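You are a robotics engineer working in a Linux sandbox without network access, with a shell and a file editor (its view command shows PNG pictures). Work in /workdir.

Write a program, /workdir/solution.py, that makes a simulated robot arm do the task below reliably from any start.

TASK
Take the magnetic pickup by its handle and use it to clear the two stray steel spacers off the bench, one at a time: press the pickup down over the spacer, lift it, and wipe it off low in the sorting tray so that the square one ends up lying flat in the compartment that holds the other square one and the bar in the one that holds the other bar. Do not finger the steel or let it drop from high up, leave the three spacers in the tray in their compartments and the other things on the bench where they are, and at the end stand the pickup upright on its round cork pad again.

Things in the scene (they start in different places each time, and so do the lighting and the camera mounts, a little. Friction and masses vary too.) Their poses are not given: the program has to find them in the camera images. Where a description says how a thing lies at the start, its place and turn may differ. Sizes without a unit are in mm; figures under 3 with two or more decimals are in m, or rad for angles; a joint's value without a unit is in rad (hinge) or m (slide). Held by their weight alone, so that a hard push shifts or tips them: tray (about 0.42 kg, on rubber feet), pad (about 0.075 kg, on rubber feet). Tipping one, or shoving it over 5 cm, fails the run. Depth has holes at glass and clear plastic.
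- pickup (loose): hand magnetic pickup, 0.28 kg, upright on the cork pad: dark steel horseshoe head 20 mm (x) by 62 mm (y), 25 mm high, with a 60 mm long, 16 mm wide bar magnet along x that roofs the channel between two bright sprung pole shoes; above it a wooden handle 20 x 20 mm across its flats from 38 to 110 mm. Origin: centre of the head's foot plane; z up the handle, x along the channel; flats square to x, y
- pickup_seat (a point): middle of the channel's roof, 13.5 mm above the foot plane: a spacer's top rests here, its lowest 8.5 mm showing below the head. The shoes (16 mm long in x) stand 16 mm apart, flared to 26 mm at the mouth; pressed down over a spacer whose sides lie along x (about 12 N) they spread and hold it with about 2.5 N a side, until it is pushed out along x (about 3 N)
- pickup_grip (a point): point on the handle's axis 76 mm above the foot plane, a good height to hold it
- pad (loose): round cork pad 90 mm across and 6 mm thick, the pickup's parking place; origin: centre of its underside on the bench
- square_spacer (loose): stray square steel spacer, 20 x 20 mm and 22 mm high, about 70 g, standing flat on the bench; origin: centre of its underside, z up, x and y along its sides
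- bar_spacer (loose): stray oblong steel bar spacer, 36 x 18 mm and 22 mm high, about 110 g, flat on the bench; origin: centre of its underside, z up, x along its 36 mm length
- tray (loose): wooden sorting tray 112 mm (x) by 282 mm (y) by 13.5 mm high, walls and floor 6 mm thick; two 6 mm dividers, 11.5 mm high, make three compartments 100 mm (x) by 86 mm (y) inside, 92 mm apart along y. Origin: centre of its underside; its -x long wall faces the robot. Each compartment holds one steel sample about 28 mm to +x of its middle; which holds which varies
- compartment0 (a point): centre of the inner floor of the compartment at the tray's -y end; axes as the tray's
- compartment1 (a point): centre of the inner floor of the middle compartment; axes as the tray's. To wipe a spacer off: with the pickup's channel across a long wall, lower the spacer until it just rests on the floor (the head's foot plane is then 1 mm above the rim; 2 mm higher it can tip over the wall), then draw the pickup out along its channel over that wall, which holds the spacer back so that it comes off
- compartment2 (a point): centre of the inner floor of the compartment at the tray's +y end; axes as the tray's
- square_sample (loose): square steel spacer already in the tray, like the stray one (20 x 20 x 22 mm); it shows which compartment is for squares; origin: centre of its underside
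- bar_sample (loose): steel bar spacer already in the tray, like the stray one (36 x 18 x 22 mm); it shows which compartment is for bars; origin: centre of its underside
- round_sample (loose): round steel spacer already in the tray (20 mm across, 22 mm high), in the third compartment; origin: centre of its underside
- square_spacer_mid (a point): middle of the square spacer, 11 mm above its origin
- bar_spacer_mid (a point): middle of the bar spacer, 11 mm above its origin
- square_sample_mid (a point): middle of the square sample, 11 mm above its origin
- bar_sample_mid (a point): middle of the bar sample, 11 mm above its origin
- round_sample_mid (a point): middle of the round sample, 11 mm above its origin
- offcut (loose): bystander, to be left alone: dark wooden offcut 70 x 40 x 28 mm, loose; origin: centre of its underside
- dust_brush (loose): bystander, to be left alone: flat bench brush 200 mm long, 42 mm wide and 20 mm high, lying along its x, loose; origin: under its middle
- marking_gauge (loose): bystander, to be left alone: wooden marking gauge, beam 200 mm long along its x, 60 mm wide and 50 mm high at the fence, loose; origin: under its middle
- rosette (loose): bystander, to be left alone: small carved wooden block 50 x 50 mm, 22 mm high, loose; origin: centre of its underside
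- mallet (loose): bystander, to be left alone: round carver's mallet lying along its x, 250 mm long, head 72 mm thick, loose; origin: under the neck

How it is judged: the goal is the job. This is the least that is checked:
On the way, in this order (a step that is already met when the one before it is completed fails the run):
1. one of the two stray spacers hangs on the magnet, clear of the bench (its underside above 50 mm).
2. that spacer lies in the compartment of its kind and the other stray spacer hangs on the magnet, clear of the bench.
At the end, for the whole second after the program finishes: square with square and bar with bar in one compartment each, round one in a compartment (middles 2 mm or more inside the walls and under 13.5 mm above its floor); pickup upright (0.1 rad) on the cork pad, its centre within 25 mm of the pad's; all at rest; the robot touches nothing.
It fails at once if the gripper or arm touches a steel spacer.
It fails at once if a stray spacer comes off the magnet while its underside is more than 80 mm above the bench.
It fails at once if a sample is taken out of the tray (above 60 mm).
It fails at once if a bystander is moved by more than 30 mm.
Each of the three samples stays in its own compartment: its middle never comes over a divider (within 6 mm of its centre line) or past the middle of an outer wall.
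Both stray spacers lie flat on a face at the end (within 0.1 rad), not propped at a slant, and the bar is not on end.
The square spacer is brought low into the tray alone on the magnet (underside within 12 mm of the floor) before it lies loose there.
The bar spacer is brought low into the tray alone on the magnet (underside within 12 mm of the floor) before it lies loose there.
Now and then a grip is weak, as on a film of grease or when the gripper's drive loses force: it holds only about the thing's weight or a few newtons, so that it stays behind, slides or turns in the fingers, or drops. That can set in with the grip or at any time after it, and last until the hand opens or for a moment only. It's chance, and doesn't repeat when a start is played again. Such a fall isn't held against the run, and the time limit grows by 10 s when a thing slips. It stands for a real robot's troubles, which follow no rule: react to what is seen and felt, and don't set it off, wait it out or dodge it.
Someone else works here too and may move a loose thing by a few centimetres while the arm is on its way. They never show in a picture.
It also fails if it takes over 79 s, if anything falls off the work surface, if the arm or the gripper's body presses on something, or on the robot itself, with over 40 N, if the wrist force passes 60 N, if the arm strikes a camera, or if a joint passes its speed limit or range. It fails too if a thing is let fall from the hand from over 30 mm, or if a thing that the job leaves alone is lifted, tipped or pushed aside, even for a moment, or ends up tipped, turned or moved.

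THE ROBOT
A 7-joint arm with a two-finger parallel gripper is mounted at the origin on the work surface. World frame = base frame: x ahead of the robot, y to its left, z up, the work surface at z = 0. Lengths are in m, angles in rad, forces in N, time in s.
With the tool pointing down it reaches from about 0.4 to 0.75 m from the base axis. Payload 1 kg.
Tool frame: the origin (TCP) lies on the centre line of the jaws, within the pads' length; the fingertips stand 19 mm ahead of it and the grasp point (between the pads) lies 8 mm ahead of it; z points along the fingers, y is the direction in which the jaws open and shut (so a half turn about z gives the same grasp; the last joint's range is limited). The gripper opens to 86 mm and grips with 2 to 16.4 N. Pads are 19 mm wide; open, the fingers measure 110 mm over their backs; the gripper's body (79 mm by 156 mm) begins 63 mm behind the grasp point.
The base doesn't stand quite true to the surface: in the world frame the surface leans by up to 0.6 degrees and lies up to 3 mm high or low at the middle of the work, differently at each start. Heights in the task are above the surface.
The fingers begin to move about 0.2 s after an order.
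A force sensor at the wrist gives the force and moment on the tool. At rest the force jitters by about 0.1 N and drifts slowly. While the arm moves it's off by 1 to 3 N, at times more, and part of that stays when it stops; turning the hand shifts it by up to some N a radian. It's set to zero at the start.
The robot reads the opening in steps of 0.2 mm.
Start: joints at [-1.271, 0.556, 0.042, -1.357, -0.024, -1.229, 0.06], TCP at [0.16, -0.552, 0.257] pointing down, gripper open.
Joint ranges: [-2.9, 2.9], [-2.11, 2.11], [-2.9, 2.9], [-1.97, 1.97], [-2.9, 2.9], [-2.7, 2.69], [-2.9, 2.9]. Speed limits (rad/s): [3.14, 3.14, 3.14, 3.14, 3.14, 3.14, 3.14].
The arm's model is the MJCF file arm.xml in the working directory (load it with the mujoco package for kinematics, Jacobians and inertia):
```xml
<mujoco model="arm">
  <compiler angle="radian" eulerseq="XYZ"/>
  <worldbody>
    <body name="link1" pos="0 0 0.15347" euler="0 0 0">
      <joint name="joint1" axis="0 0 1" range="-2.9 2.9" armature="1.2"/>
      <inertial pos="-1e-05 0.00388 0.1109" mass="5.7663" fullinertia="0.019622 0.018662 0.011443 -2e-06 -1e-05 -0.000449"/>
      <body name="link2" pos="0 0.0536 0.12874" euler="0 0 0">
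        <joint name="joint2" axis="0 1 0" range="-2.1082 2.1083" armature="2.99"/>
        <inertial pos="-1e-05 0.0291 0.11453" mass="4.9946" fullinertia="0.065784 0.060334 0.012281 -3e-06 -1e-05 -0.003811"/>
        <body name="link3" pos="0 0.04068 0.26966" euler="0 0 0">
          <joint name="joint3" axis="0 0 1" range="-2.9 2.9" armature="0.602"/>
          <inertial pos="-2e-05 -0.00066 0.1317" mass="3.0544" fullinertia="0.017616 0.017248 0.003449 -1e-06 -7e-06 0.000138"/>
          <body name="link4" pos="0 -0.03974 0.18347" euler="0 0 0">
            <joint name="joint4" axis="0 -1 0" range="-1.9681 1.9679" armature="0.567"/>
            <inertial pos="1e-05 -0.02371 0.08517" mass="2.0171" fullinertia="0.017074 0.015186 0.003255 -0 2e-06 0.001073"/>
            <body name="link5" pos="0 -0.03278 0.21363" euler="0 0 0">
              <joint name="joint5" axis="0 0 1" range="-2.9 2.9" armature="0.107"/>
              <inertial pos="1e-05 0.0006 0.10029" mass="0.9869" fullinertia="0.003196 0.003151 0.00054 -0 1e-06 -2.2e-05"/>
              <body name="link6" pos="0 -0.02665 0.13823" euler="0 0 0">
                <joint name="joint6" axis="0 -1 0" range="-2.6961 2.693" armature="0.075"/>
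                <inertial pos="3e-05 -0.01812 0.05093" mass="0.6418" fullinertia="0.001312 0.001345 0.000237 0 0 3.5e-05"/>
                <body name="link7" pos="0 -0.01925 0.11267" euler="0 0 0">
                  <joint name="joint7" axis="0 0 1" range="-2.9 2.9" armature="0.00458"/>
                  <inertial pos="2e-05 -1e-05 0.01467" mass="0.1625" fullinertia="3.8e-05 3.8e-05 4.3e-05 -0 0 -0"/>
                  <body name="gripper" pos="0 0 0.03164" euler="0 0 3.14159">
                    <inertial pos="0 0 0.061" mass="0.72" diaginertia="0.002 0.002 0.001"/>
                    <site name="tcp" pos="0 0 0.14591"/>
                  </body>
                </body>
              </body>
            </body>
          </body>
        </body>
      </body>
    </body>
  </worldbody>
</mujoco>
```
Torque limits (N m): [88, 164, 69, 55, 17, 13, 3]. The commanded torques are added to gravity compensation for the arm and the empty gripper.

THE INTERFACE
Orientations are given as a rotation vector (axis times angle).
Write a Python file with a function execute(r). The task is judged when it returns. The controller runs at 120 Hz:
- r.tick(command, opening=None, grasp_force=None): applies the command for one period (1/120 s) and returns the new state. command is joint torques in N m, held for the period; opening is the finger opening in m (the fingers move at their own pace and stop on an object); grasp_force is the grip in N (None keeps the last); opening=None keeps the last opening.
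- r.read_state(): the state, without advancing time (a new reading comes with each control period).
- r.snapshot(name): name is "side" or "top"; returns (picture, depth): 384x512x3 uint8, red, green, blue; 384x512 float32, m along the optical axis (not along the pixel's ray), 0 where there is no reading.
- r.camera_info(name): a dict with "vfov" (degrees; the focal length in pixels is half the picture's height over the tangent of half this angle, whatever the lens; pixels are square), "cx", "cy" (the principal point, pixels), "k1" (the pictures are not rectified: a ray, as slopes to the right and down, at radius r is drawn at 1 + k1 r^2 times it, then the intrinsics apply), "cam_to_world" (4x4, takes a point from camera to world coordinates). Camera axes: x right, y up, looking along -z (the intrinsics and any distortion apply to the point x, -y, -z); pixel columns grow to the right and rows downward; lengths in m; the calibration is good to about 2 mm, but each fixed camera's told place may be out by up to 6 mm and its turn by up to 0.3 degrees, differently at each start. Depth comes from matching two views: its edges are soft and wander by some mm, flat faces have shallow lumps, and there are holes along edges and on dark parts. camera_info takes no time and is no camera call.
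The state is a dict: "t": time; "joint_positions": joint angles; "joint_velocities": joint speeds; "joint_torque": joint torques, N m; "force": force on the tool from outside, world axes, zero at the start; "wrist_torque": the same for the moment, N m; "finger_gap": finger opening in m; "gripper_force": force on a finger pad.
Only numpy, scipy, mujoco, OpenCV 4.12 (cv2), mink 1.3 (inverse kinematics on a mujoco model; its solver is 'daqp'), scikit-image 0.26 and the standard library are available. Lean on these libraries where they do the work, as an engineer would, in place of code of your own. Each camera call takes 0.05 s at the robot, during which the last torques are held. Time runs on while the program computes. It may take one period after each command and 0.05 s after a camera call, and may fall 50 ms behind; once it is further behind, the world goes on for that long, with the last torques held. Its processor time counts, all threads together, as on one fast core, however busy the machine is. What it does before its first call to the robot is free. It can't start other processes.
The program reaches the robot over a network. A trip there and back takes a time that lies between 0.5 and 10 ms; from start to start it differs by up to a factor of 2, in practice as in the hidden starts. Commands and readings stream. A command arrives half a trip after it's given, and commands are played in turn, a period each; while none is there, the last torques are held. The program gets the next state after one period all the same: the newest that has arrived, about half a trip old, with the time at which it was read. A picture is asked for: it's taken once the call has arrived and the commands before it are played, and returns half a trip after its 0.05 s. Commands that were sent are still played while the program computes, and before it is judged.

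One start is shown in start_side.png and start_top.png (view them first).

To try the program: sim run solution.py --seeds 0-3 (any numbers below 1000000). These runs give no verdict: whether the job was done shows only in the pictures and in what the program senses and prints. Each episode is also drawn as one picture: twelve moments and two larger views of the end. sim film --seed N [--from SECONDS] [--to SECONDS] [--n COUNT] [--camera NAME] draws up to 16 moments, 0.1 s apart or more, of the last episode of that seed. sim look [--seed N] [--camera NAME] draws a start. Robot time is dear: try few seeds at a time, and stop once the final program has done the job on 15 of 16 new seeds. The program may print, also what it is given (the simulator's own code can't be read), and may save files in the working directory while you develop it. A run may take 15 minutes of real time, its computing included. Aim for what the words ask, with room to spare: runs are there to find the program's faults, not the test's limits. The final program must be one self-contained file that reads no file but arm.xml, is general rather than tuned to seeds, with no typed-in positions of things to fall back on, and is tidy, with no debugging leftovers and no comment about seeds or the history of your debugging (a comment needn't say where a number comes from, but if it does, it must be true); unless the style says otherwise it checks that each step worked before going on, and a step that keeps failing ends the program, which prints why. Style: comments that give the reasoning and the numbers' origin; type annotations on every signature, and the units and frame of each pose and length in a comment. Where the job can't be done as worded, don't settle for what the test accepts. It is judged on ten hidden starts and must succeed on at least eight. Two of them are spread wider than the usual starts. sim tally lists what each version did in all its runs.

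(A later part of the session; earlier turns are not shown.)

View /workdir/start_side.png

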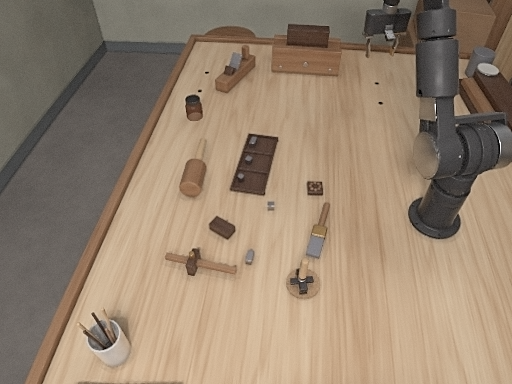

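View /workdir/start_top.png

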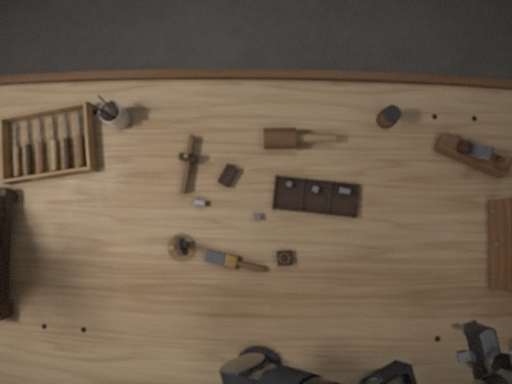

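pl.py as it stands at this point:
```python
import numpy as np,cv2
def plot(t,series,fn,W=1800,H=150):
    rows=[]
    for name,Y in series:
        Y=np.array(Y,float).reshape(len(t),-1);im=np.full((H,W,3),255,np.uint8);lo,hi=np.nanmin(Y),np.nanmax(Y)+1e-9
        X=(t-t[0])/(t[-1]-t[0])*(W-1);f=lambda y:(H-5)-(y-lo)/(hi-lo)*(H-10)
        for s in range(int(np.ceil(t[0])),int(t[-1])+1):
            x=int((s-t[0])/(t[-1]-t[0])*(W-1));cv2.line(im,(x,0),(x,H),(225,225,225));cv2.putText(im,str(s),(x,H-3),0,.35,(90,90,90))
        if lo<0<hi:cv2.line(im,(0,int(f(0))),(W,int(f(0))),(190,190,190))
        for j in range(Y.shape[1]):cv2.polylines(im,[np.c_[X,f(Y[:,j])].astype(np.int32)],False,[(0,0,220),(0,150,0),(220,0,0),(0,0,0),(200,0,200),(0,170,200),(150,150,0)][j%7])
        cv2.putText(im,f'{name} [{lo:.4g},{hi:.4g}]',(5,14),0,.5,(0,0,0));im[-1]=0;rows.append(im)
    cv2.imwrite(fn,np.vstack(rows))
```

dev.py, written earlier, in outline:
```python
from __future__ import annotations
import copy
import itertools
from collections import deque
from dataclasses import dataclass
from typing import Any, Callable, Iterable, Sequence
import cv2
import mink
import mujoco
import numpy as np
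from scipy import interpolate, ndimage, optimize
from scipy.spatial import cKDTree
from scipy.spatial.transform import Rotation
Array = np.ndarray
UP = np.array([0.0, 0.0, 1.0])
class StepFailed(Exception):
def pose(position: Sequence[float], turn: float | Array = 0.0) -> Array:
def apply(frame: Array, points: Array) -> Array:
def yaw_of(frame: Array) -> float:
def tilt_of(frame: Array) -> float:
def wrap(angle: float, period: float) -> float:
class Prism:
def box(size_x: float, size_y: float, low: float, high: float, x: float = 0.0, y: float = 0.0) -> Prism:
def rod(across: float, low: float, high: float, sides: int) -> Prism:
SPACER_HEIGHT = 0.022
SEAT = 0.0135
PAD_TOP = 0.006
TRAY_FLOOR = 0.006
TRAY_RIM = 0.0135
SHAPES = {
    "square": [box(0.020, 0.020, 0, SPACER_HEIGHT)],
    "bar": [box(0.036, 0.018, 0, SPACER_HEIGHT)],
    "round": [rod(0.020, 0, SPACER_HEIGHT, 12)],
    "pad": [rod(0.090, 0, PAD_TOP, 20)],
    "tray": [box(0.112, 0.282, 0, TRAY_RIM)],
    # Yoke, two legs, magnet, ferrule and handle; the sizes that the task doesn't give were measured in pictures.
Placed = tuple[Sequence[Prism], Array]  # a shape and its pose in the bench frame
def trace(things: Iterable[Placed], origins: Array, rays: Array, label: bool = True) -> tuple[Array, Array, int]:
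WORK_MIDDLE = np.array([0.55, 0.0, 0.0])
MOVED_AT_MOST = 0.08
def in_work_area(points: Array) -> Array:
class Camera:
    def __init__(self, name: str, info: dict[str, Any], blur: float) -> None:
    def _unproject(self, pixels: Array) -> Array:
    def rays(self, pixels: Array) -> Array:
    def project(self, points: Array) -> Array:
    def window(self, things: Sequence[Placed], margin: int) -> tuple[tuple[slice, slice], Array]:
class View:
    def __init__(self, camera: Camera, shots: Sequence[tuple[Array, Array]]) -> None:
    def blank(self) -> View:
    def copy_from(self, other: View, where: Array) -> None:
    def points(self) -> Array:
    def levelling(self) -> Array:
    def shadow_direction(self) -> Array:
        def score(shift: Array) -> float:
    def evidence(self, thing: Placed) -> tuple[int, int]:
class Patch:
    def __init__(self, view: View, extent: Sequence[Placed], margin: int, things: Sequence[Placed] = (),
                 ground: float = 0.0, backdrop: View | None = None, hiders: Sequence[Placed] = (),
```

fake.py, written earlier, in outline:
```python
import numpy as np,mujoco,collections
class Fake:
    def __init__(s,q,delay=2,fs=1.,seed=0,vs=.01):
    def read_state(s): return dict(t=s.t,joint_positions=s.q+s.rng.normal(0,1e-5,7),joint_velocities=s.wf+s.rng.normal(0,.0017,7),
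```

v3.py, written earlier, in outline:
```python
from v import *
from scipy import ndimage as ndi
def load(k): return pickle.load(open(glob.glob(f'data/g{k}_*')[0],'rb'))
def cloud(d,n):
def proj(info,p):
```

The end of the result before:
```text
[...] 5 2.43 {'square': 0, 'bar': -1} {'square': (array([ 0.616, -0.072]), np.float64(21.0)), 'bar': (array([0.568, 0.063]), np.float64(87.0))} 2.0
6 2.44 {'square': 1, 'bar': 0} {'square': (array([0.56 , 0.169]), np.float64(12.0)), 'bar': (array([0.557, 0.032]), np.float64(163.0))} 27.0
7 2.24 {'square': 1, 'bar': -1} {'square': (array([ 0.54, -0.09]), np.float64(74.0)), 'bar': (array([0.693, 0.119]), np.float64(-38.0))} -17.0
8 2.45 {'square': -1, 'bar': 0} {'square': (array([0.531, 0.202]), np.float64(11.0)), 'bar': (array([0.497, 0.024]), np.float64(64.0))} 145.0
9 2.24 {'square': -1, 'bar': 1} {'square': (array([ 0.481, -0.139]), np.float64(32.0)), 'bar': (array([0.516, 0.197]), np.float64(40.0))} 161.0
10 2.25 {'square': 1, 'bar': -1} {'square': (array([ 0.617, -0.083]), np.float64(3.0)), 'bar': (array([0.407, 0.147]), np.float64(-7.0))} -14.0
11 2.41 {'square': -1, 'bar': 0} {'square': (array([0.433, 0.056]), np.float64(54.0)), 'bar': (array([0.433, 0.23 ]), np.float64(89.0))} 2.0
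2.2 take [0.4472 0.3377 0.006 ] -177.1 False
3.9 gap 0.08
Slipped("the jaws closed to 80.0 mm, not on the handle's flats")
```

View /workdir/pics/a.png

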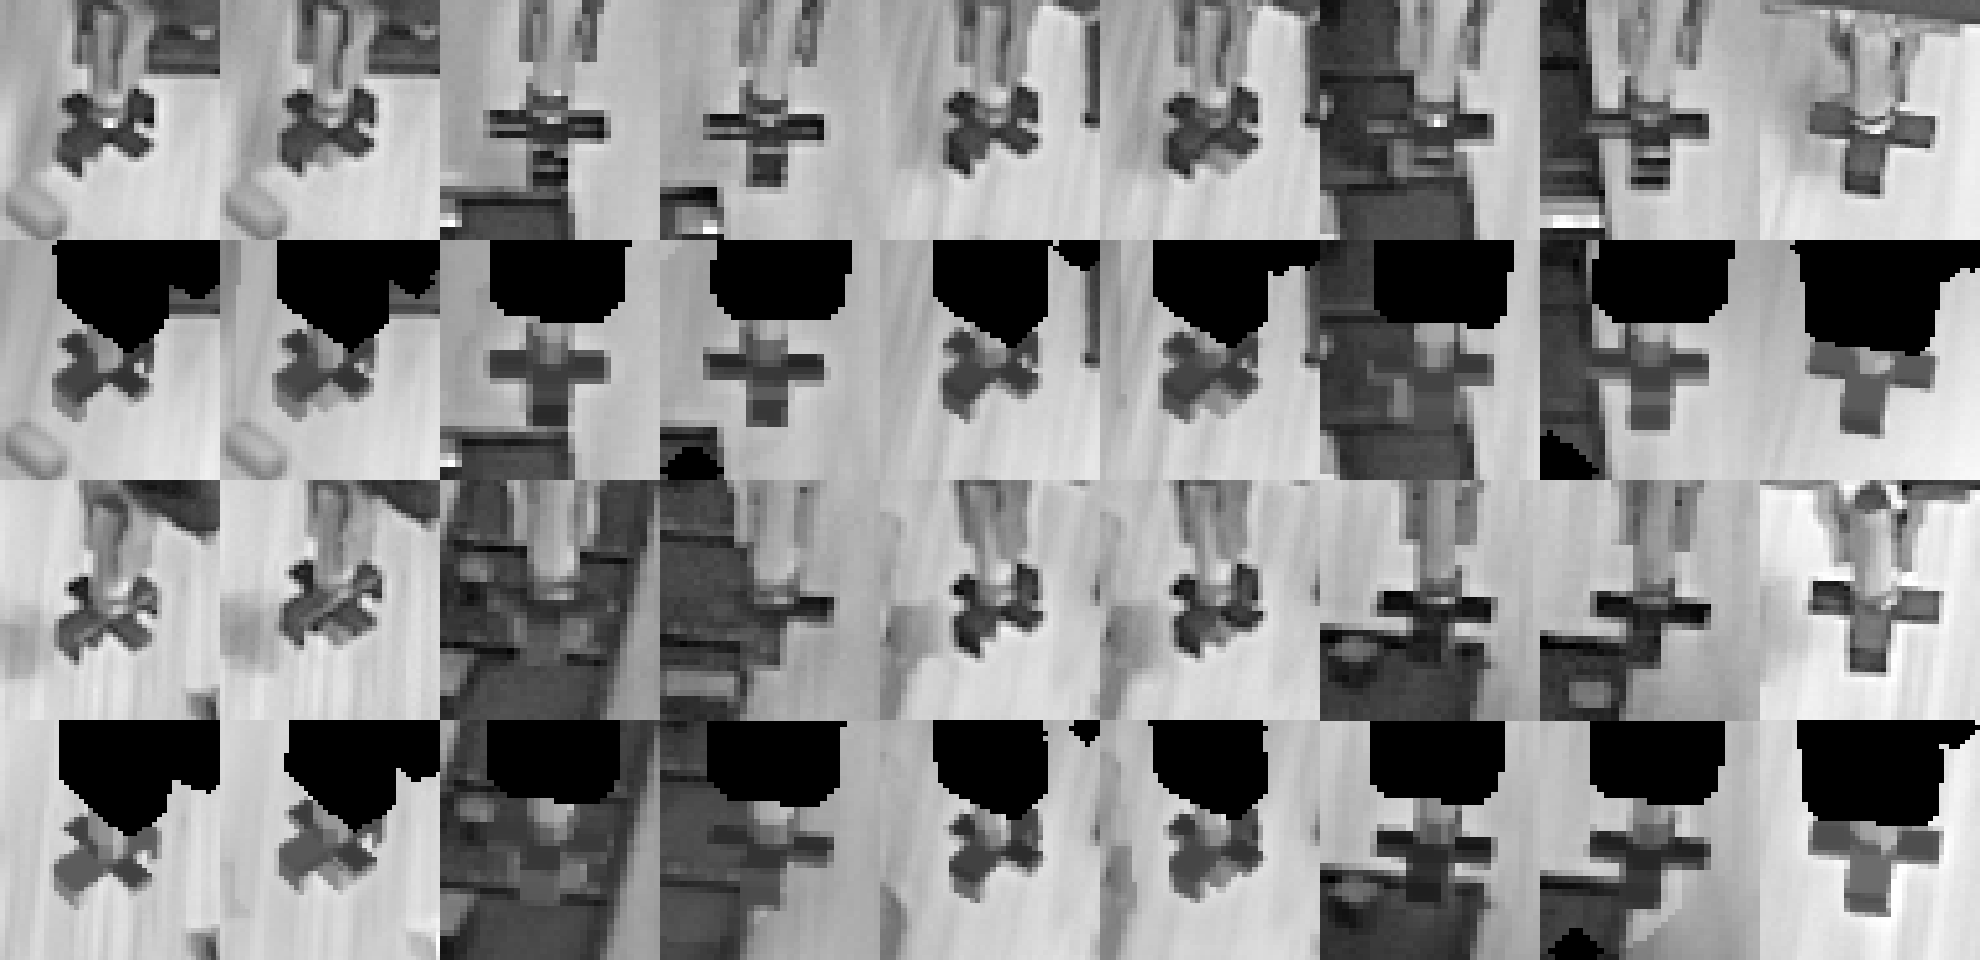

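```bash
cd /workdir; cat > pr.py <<'E'
import sys,pickle,numpy as np,mujoco,cv2
from pl import plot
m=mujoco.MjModel.from_xml_path('arm.xml');D=mujoco.MjData(m)
def fk(q): D.qpos[:]=q;mujoco.mj_kinematics(m,D);return D.site_xpos[0].copy()
ims=[]
for a in sys.argv[1:]:
    k,t1=a.split(':');L=pickle.load(open(f'data/r{k}.pkl','rb'))[0];L=L[(L[:,0]>float(t1)-1.7)&(L[:,0]<float(t1)+.1)]
    p=np.array([fk(a) for a in L[:,8:15]]);pd=np.array([fk(a) for a in L[:,1:8]])
    plot(L[:,0],[(a+' z',(p[:,2]-p[:,2].min())*1e3),('e',(p-pd)*1e3),('F',L[:,29:32]-L[:12,29:32].mean(0)),('M',L[:,32:35])],'pics/p.png',W=480,H=150);ims.append(cv2.imread('pics/p.png'))
cv2.imwrite('pics/p.png',np.vstack([np.hstack(ims[i:i+4]) for i in range(0,len(ims),4)]))
E
python pr.py 93217:12.3 93217:25.5 18402:12.7 18402:24.6 93217:19.3 93217:32.8 18402:19.1 18402:30.7
```

View /workdir/pics/p.png

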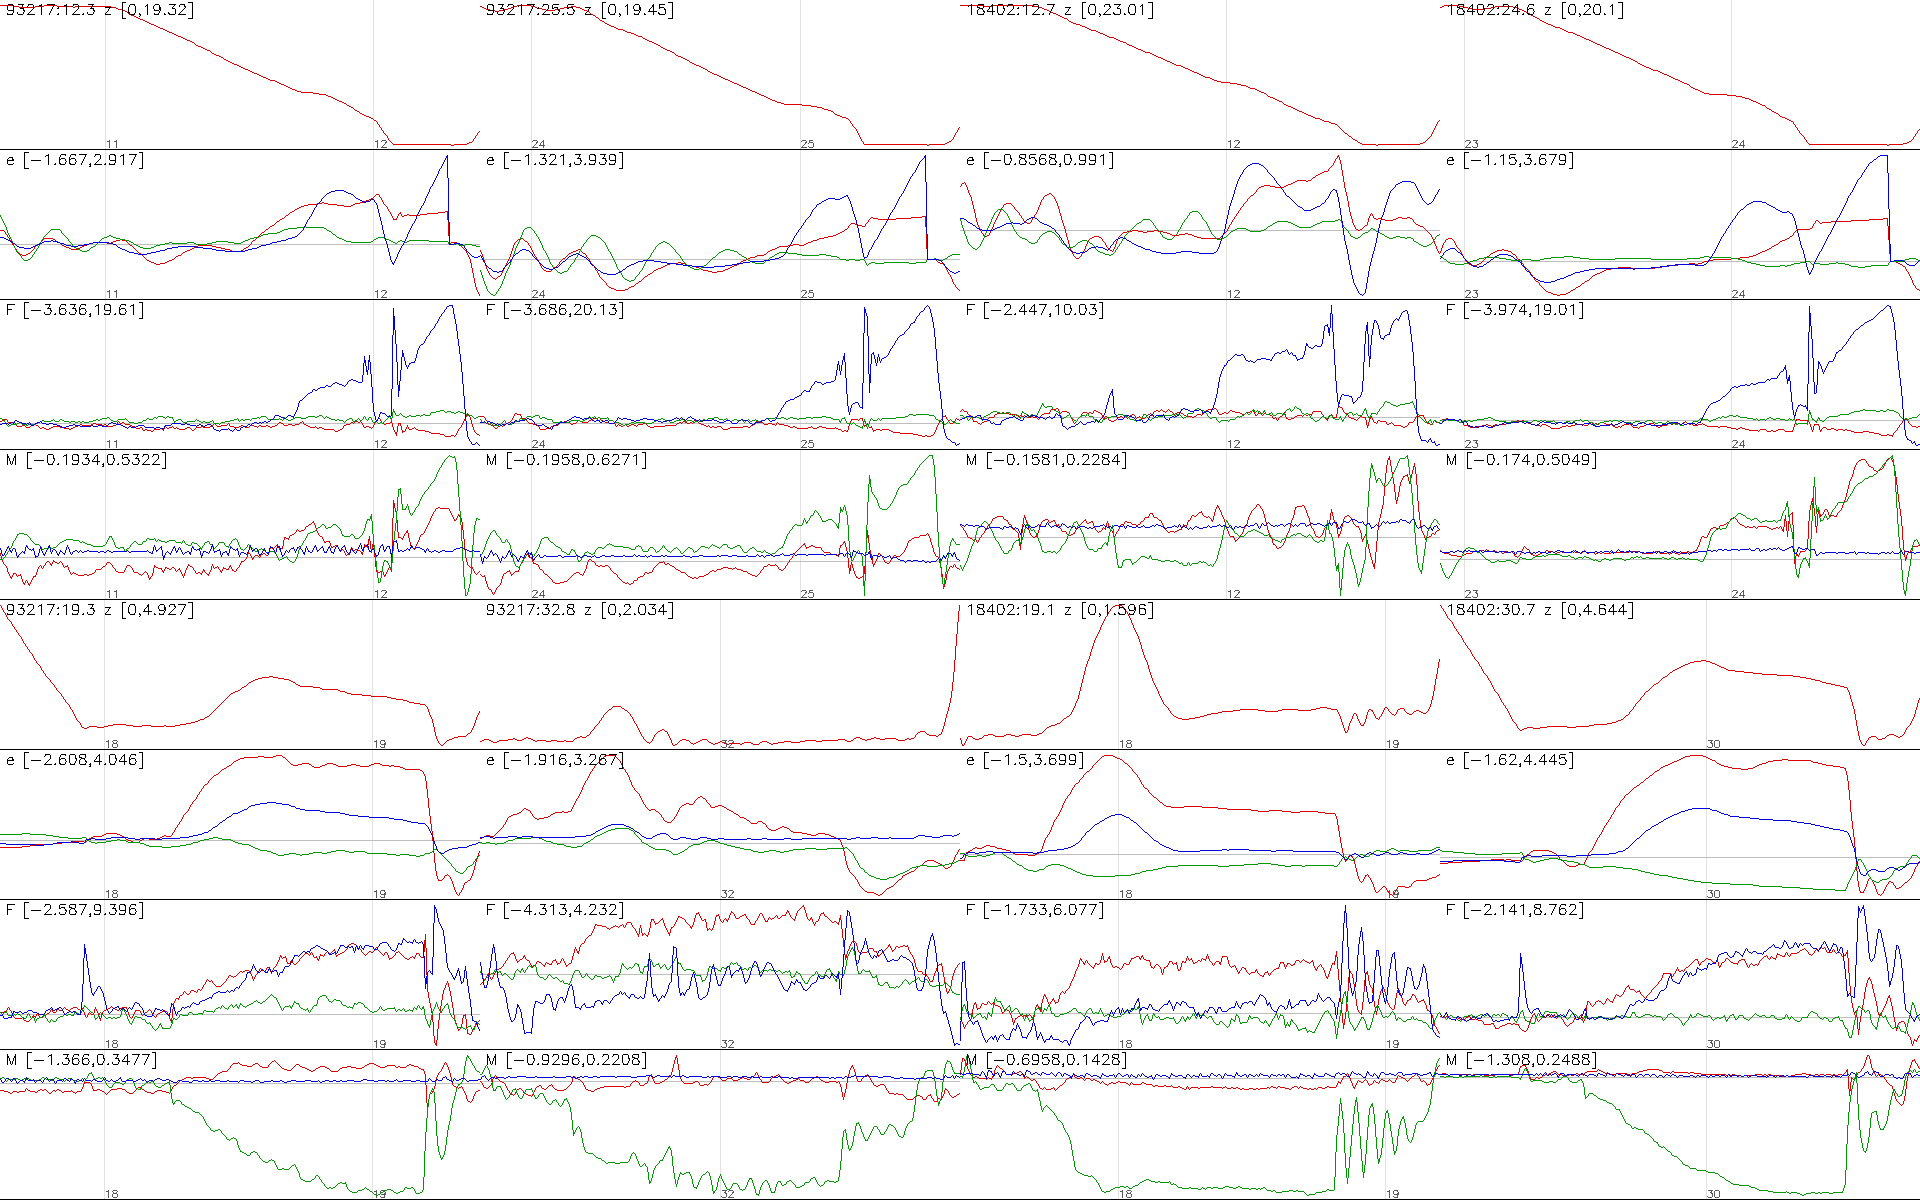

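```bash
cd /workdir; cat > e5.py <<'E'
import dev,numpy as np,cv2
from dev import *
from fake import Fake;from v3 import load
np.set_printoptions(suppress=True,linewidth=190,precision=0)
R=[]
for k in range(12):
    d=load(k);r=Fake(d['s']['joint_positions']);r.camera_info=lambda n:d['info'][n];i=[0]
    def snap(n): i[0]+=1;return d[n][i[0]%len(d[n])]
    r.snapshot=snap;Rr=dev._R=dev.Rec(r);s=Job(Rr).scene;P=s.strays['square'];print(k,np.degrees(yaw_of(P)).round()%90,s.shadow*10)
    tot=0
    for n in('side','top'):
        v=s.look(n,4);pa=Patch(v,[([rod(.04,0,.022,8)],pose(P[:3,3]))],2);C=[]
        for y in np.radians(np.arange(0,90,6)):
            f=lambda x:pa.misfit([(SHAPES['square'],pose([x[0],x[1],0],y))],x[2:]);x,c=fit(f,[*P[:2,3],*s.shadow],[.001,.001,.08,.08]);C.append(c)
            if k==9 and n=='side' and round(np.degrees(y)) in(30,54):
                a=np.zeros(pa.size);a.ravel()[pa.use]=f(x)[:pa.use.sum()]*5;b=pa.brightness.reshape(pa.size);R.append(cv2.resize(np.vstack([b,(a+b)*pa.use.reshape(pa.size)]),(400,800),interpolation=0));print(x*1e3)
        C=np.array(C);print('  ',n,C.min().round(),C-C.min(),C.argmin()*6)
cv2.imwrite('pics/a.png',np.hstack(R).clip(0,255).astype(np.uint8))
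E
OMP_NUM_THREADS=1 python e5.py
```

View /workdir/pics/a.png

```text
0 51.0 [ 4. -5.]
   side 193.0 [124. 136. 123. 110.  95.  76.  48.  20.   0.   2.  16.  34.  57.  83. 107.] 48
   top 67.0 [19. 23. 24. 28. 28. 21. 16.  8.  4.  1.  0.  2.  5. 10. 15.] 60
1 63.0 [ 6. -3.]
   side 245.0 [67. 89. 97. 79. 67. 61. 47. 30. 17.  2.  0.  1. 10. 26. 50.] 60
   top 116.0 [20. 21. 22. 21. 21. 17. 13.  9.  4.  0.  1.  5.  9. 14. 17.] 54
2 71.0 [-1. -7.]
   side 496.0 [ 65.  90. 110. 127. 133. 131. 124. 108.  91.  60.  35.  10.   0.  14.  35.] 72
   top 87.0 [30. 41. 48. 54. 58. 56. 52. 46. 33. 20.  8.  1.  0.  3. 16.] 72
3 16.0 [ 3. -5.]
   side 354.0 [ 90.  32.   7.   0.  21.  63. 113. 155. 194. 211. 222. 248. 233. 185. 139.] 18
   top 107.0 [35. 24. 12.  4.  0.  8. 22. 37. 56. 71. 78. 79. 76. 65. 50.] 24
4 33.0 [7. 3.]
   side 307.0 [164. 148. 168.  54.  34.   0.   5.  27.  61.  88. 122. 131. 140. 147. 152.] 30
   top 96.0 [10.  6.  1.  0.  2.  4.  7.  9. 11. 14. 14. 15. 14. 13. 11.] 18
5 21.0 [-3. -6.]
   side 275.0 [ 77.  48.  25.   3.   0.  21.  56.  92. 119. 147. 162. 162. 150. 134. 106.] 24
   top 85.0 [11.  8.  7.  4.  1.  0.  2.  5.  8. 11. 14. 18. 18. 18. 16.] 30
6 12.0 [ 7. -1.]
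   side 323.0 [ 94.  33.   0.   4.  43. 101. 149. 201. 238. 263. 275. 265. 253. 216. 156.] 12
   top 60.0 [ 7.  3.  0.  3. 10. 20. 29. 36. 38. 39. 35. 34. 27. 19. 11.] 12
7 74.0 [-5. -1.]
   side 400.0 [ 47. 132. 122. 122. 116. 103.  89.  78.  62.  42.  30.   9.   1.   0.  26.] 78
   top 93.0 [ 0.  2.  4. 10. 17. 22. 30. 35. 36. 35. 29. 23. 15.  8.  3.] 0
8 11.0 [ 4. -6.]
   side 394.0 [ 31.  11.   0.   8.  21.  40.  68.  92. 110. 121. 123. 121. 108.  88.  68.] 12
   top 115.0 [ 2.  0.  3.  9. 11. 16. 23. 31. 39. 43. 44. 39. 33. 23. 10.] 6
9 32.0 [5. 5.]
[ 480. -139.  345.  869.]
[ 480. -139.  284.  985.]
   side 308.0 [44. 28. 20.  8. 11.  2.  3.  0.  1.  7.  6. 19. 30. 45. 43.] 42
   top 72.0 [33. 36. 34. 34. 27. 20. 13.  7.  1.  0.  3.  8. 15. 24. 29.] 54
10 3.0 [ 5. -5.]
   side 192.0 [ 1.  0.  9. 26. 41. 58. 66. 74. 72. 66. 57. 53. 37. 22. 10.] 6
   top 68.0 [ 2.  4.  5.  9. 12. 13. 14. 14. 11.  8.  5.  4.  2.  1.  0.] 84
11 54.0 [6. 4.]
   side 193.0 [80. 78. 78. 68. 56. 44. 24. 12.  0.  1.  9. 22. 37. 55. 69.] 48
   top 42.0 [12. 15. 15. 12. 10.  8.  6.  5.  4.  0.  4.  5.  7.  9. 10.] 54
```

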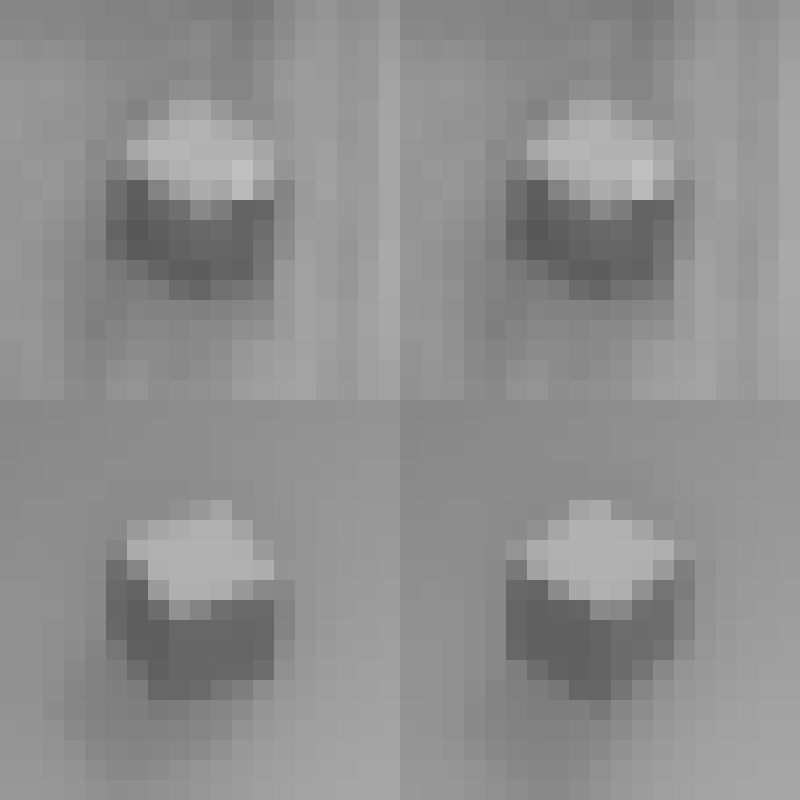

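```bash
cd /workdir; cat > e6.py <<'E'
import dev,numpy as np,cv2
from dev import *
from fake import Fake;from v3 import load
from multiprocessing import Pool
np.set_printoptions(suppress=True,linewidth=190,precision=0)
def sh(s,c,h):
    n=np.array([[1,0,0],[0,1,0],[0,0,1],[.7071,.7071,0],[.7071,-.7071,0]]);
    return [box(s,s,0,h)] if not c else [Prism(np.array([0,0,h/2]),n,np.array([s/2,s/2,h/2,s*.7071-c,s*.7071-c]))]
M=[(.02,0,.022),(.019,0,.022),(.019,0,.021),(.018,0,.021),(.02,.001,.022),(.02,.002,.022),(.02,.0015,.021),(.0195,.001,.021)]
def one(k):
    d=load(k);r=Fake(d['s']['joint_positions']);r.camera_info=lambda n:d['info'][n];i=[0]
    def snap(n): i[0]+=1;return d[n][i[0]%len(d[n])]
    r.snapshot=snap;Rr=dev._R=dev.Rec(r);old=SHAPES['square'];s=Job(Rr).scene;P=s.strays['square'];V=[s.look(n,4) for n in('side','top')];o=[]
    for m in M:
        SHAPES['square']=sh(*m);o.append([(np.degrees(yaw_of(p))%90,c) for p,c in(fit_spacer(v,'square',P[:3,3],s.shadow) for v in V)])
    SHAPES['square']=old
    return o
O=np.array(Pool(4).map(one,range(12)))
for i,m in enumerate(M):
    d=wrap(O[:,i,0,0]-O[:,i,1,0],90);print(m,O[:,i,:,1].sum(0),O[:,i,0,0],d,np.sqrt((d*d).mean()).round(1))
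E
OMP_NUM_THREADS=1 python e6.py
```

```text
(0.02, 0, 0.022) [3641. 1004.] [51. 64. 71. 16. 32. 21. 12. 75. 12. 33.  2. 51.] [ -8.   7.  -0.  -7.  15.  -9.   1. -15.   6. -22.  11. -10.] 11.0
(0.019, 0, 0.022) [3644. 1001.] [51. 61. 71. 19. 34. 24. 16. 71. 10. 34.  4. 55.] [ -6.   5.   1.  -4.  16.  -4.   1. -19.   5. -22.  15.   0.] 11.0
(0.019, 0, 0.021) [3594. 1004.] [52. 62. 69. 17. 34. 21. 15. 71. 10. 42.  3. 50.] [ -4.   7.  -1.  -6.  16.  -6.   2. -20.   5. -14.  13.  -9.] 10.2
(0.018, 0, 0.021) [3771. 1055.] [52. 60. 69. 20. 35. 23. 18. 69. 11. 40.  4. 53.] [ -4.   8.   1.  -4.  16.  -6.   4. -23.   8. -14.  17.  -6.] 11.2
(0.02, 0.001, 0.022) [3594.  991.] [52. 62. 69. 19. 32. 25. 12. 70. 10. 42.  0. 54.] [ -7.   7.  -4.  -4.  15.  14.   2. -18.   5.  -9.  10.  -8.] 9.8
(0.02, 0.002, 0.022) [3655.  990.] [56. 63. 68. 18. 40. 21. 12. 70. 10. 47.  1. 55.] [ -3.   9.  -4.  -5.  24.   8.   0. -20.   7.  -6.   7.  -0.] 10.4
(0.02, 0.0015, 0.021) [3533.  990.] [53. 62. 67. 19. 34. 22. 13. 68.  9. 45.  1. 52.] [ -6.   9.  -6.  -3.  17.   5.   3. -24.   5.  -8.   6.   4.] 10.0
(0.0195, 0.001, 0.021) [3542.  994.] [52. 62. 71. 18. 34. 24. 13. 70.  9. 44.  1. 53.] [ -7.   6.  -1.  -4.  16.   1.  -1. -21.   6.  -7.  10.  -6.] 9.2
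```

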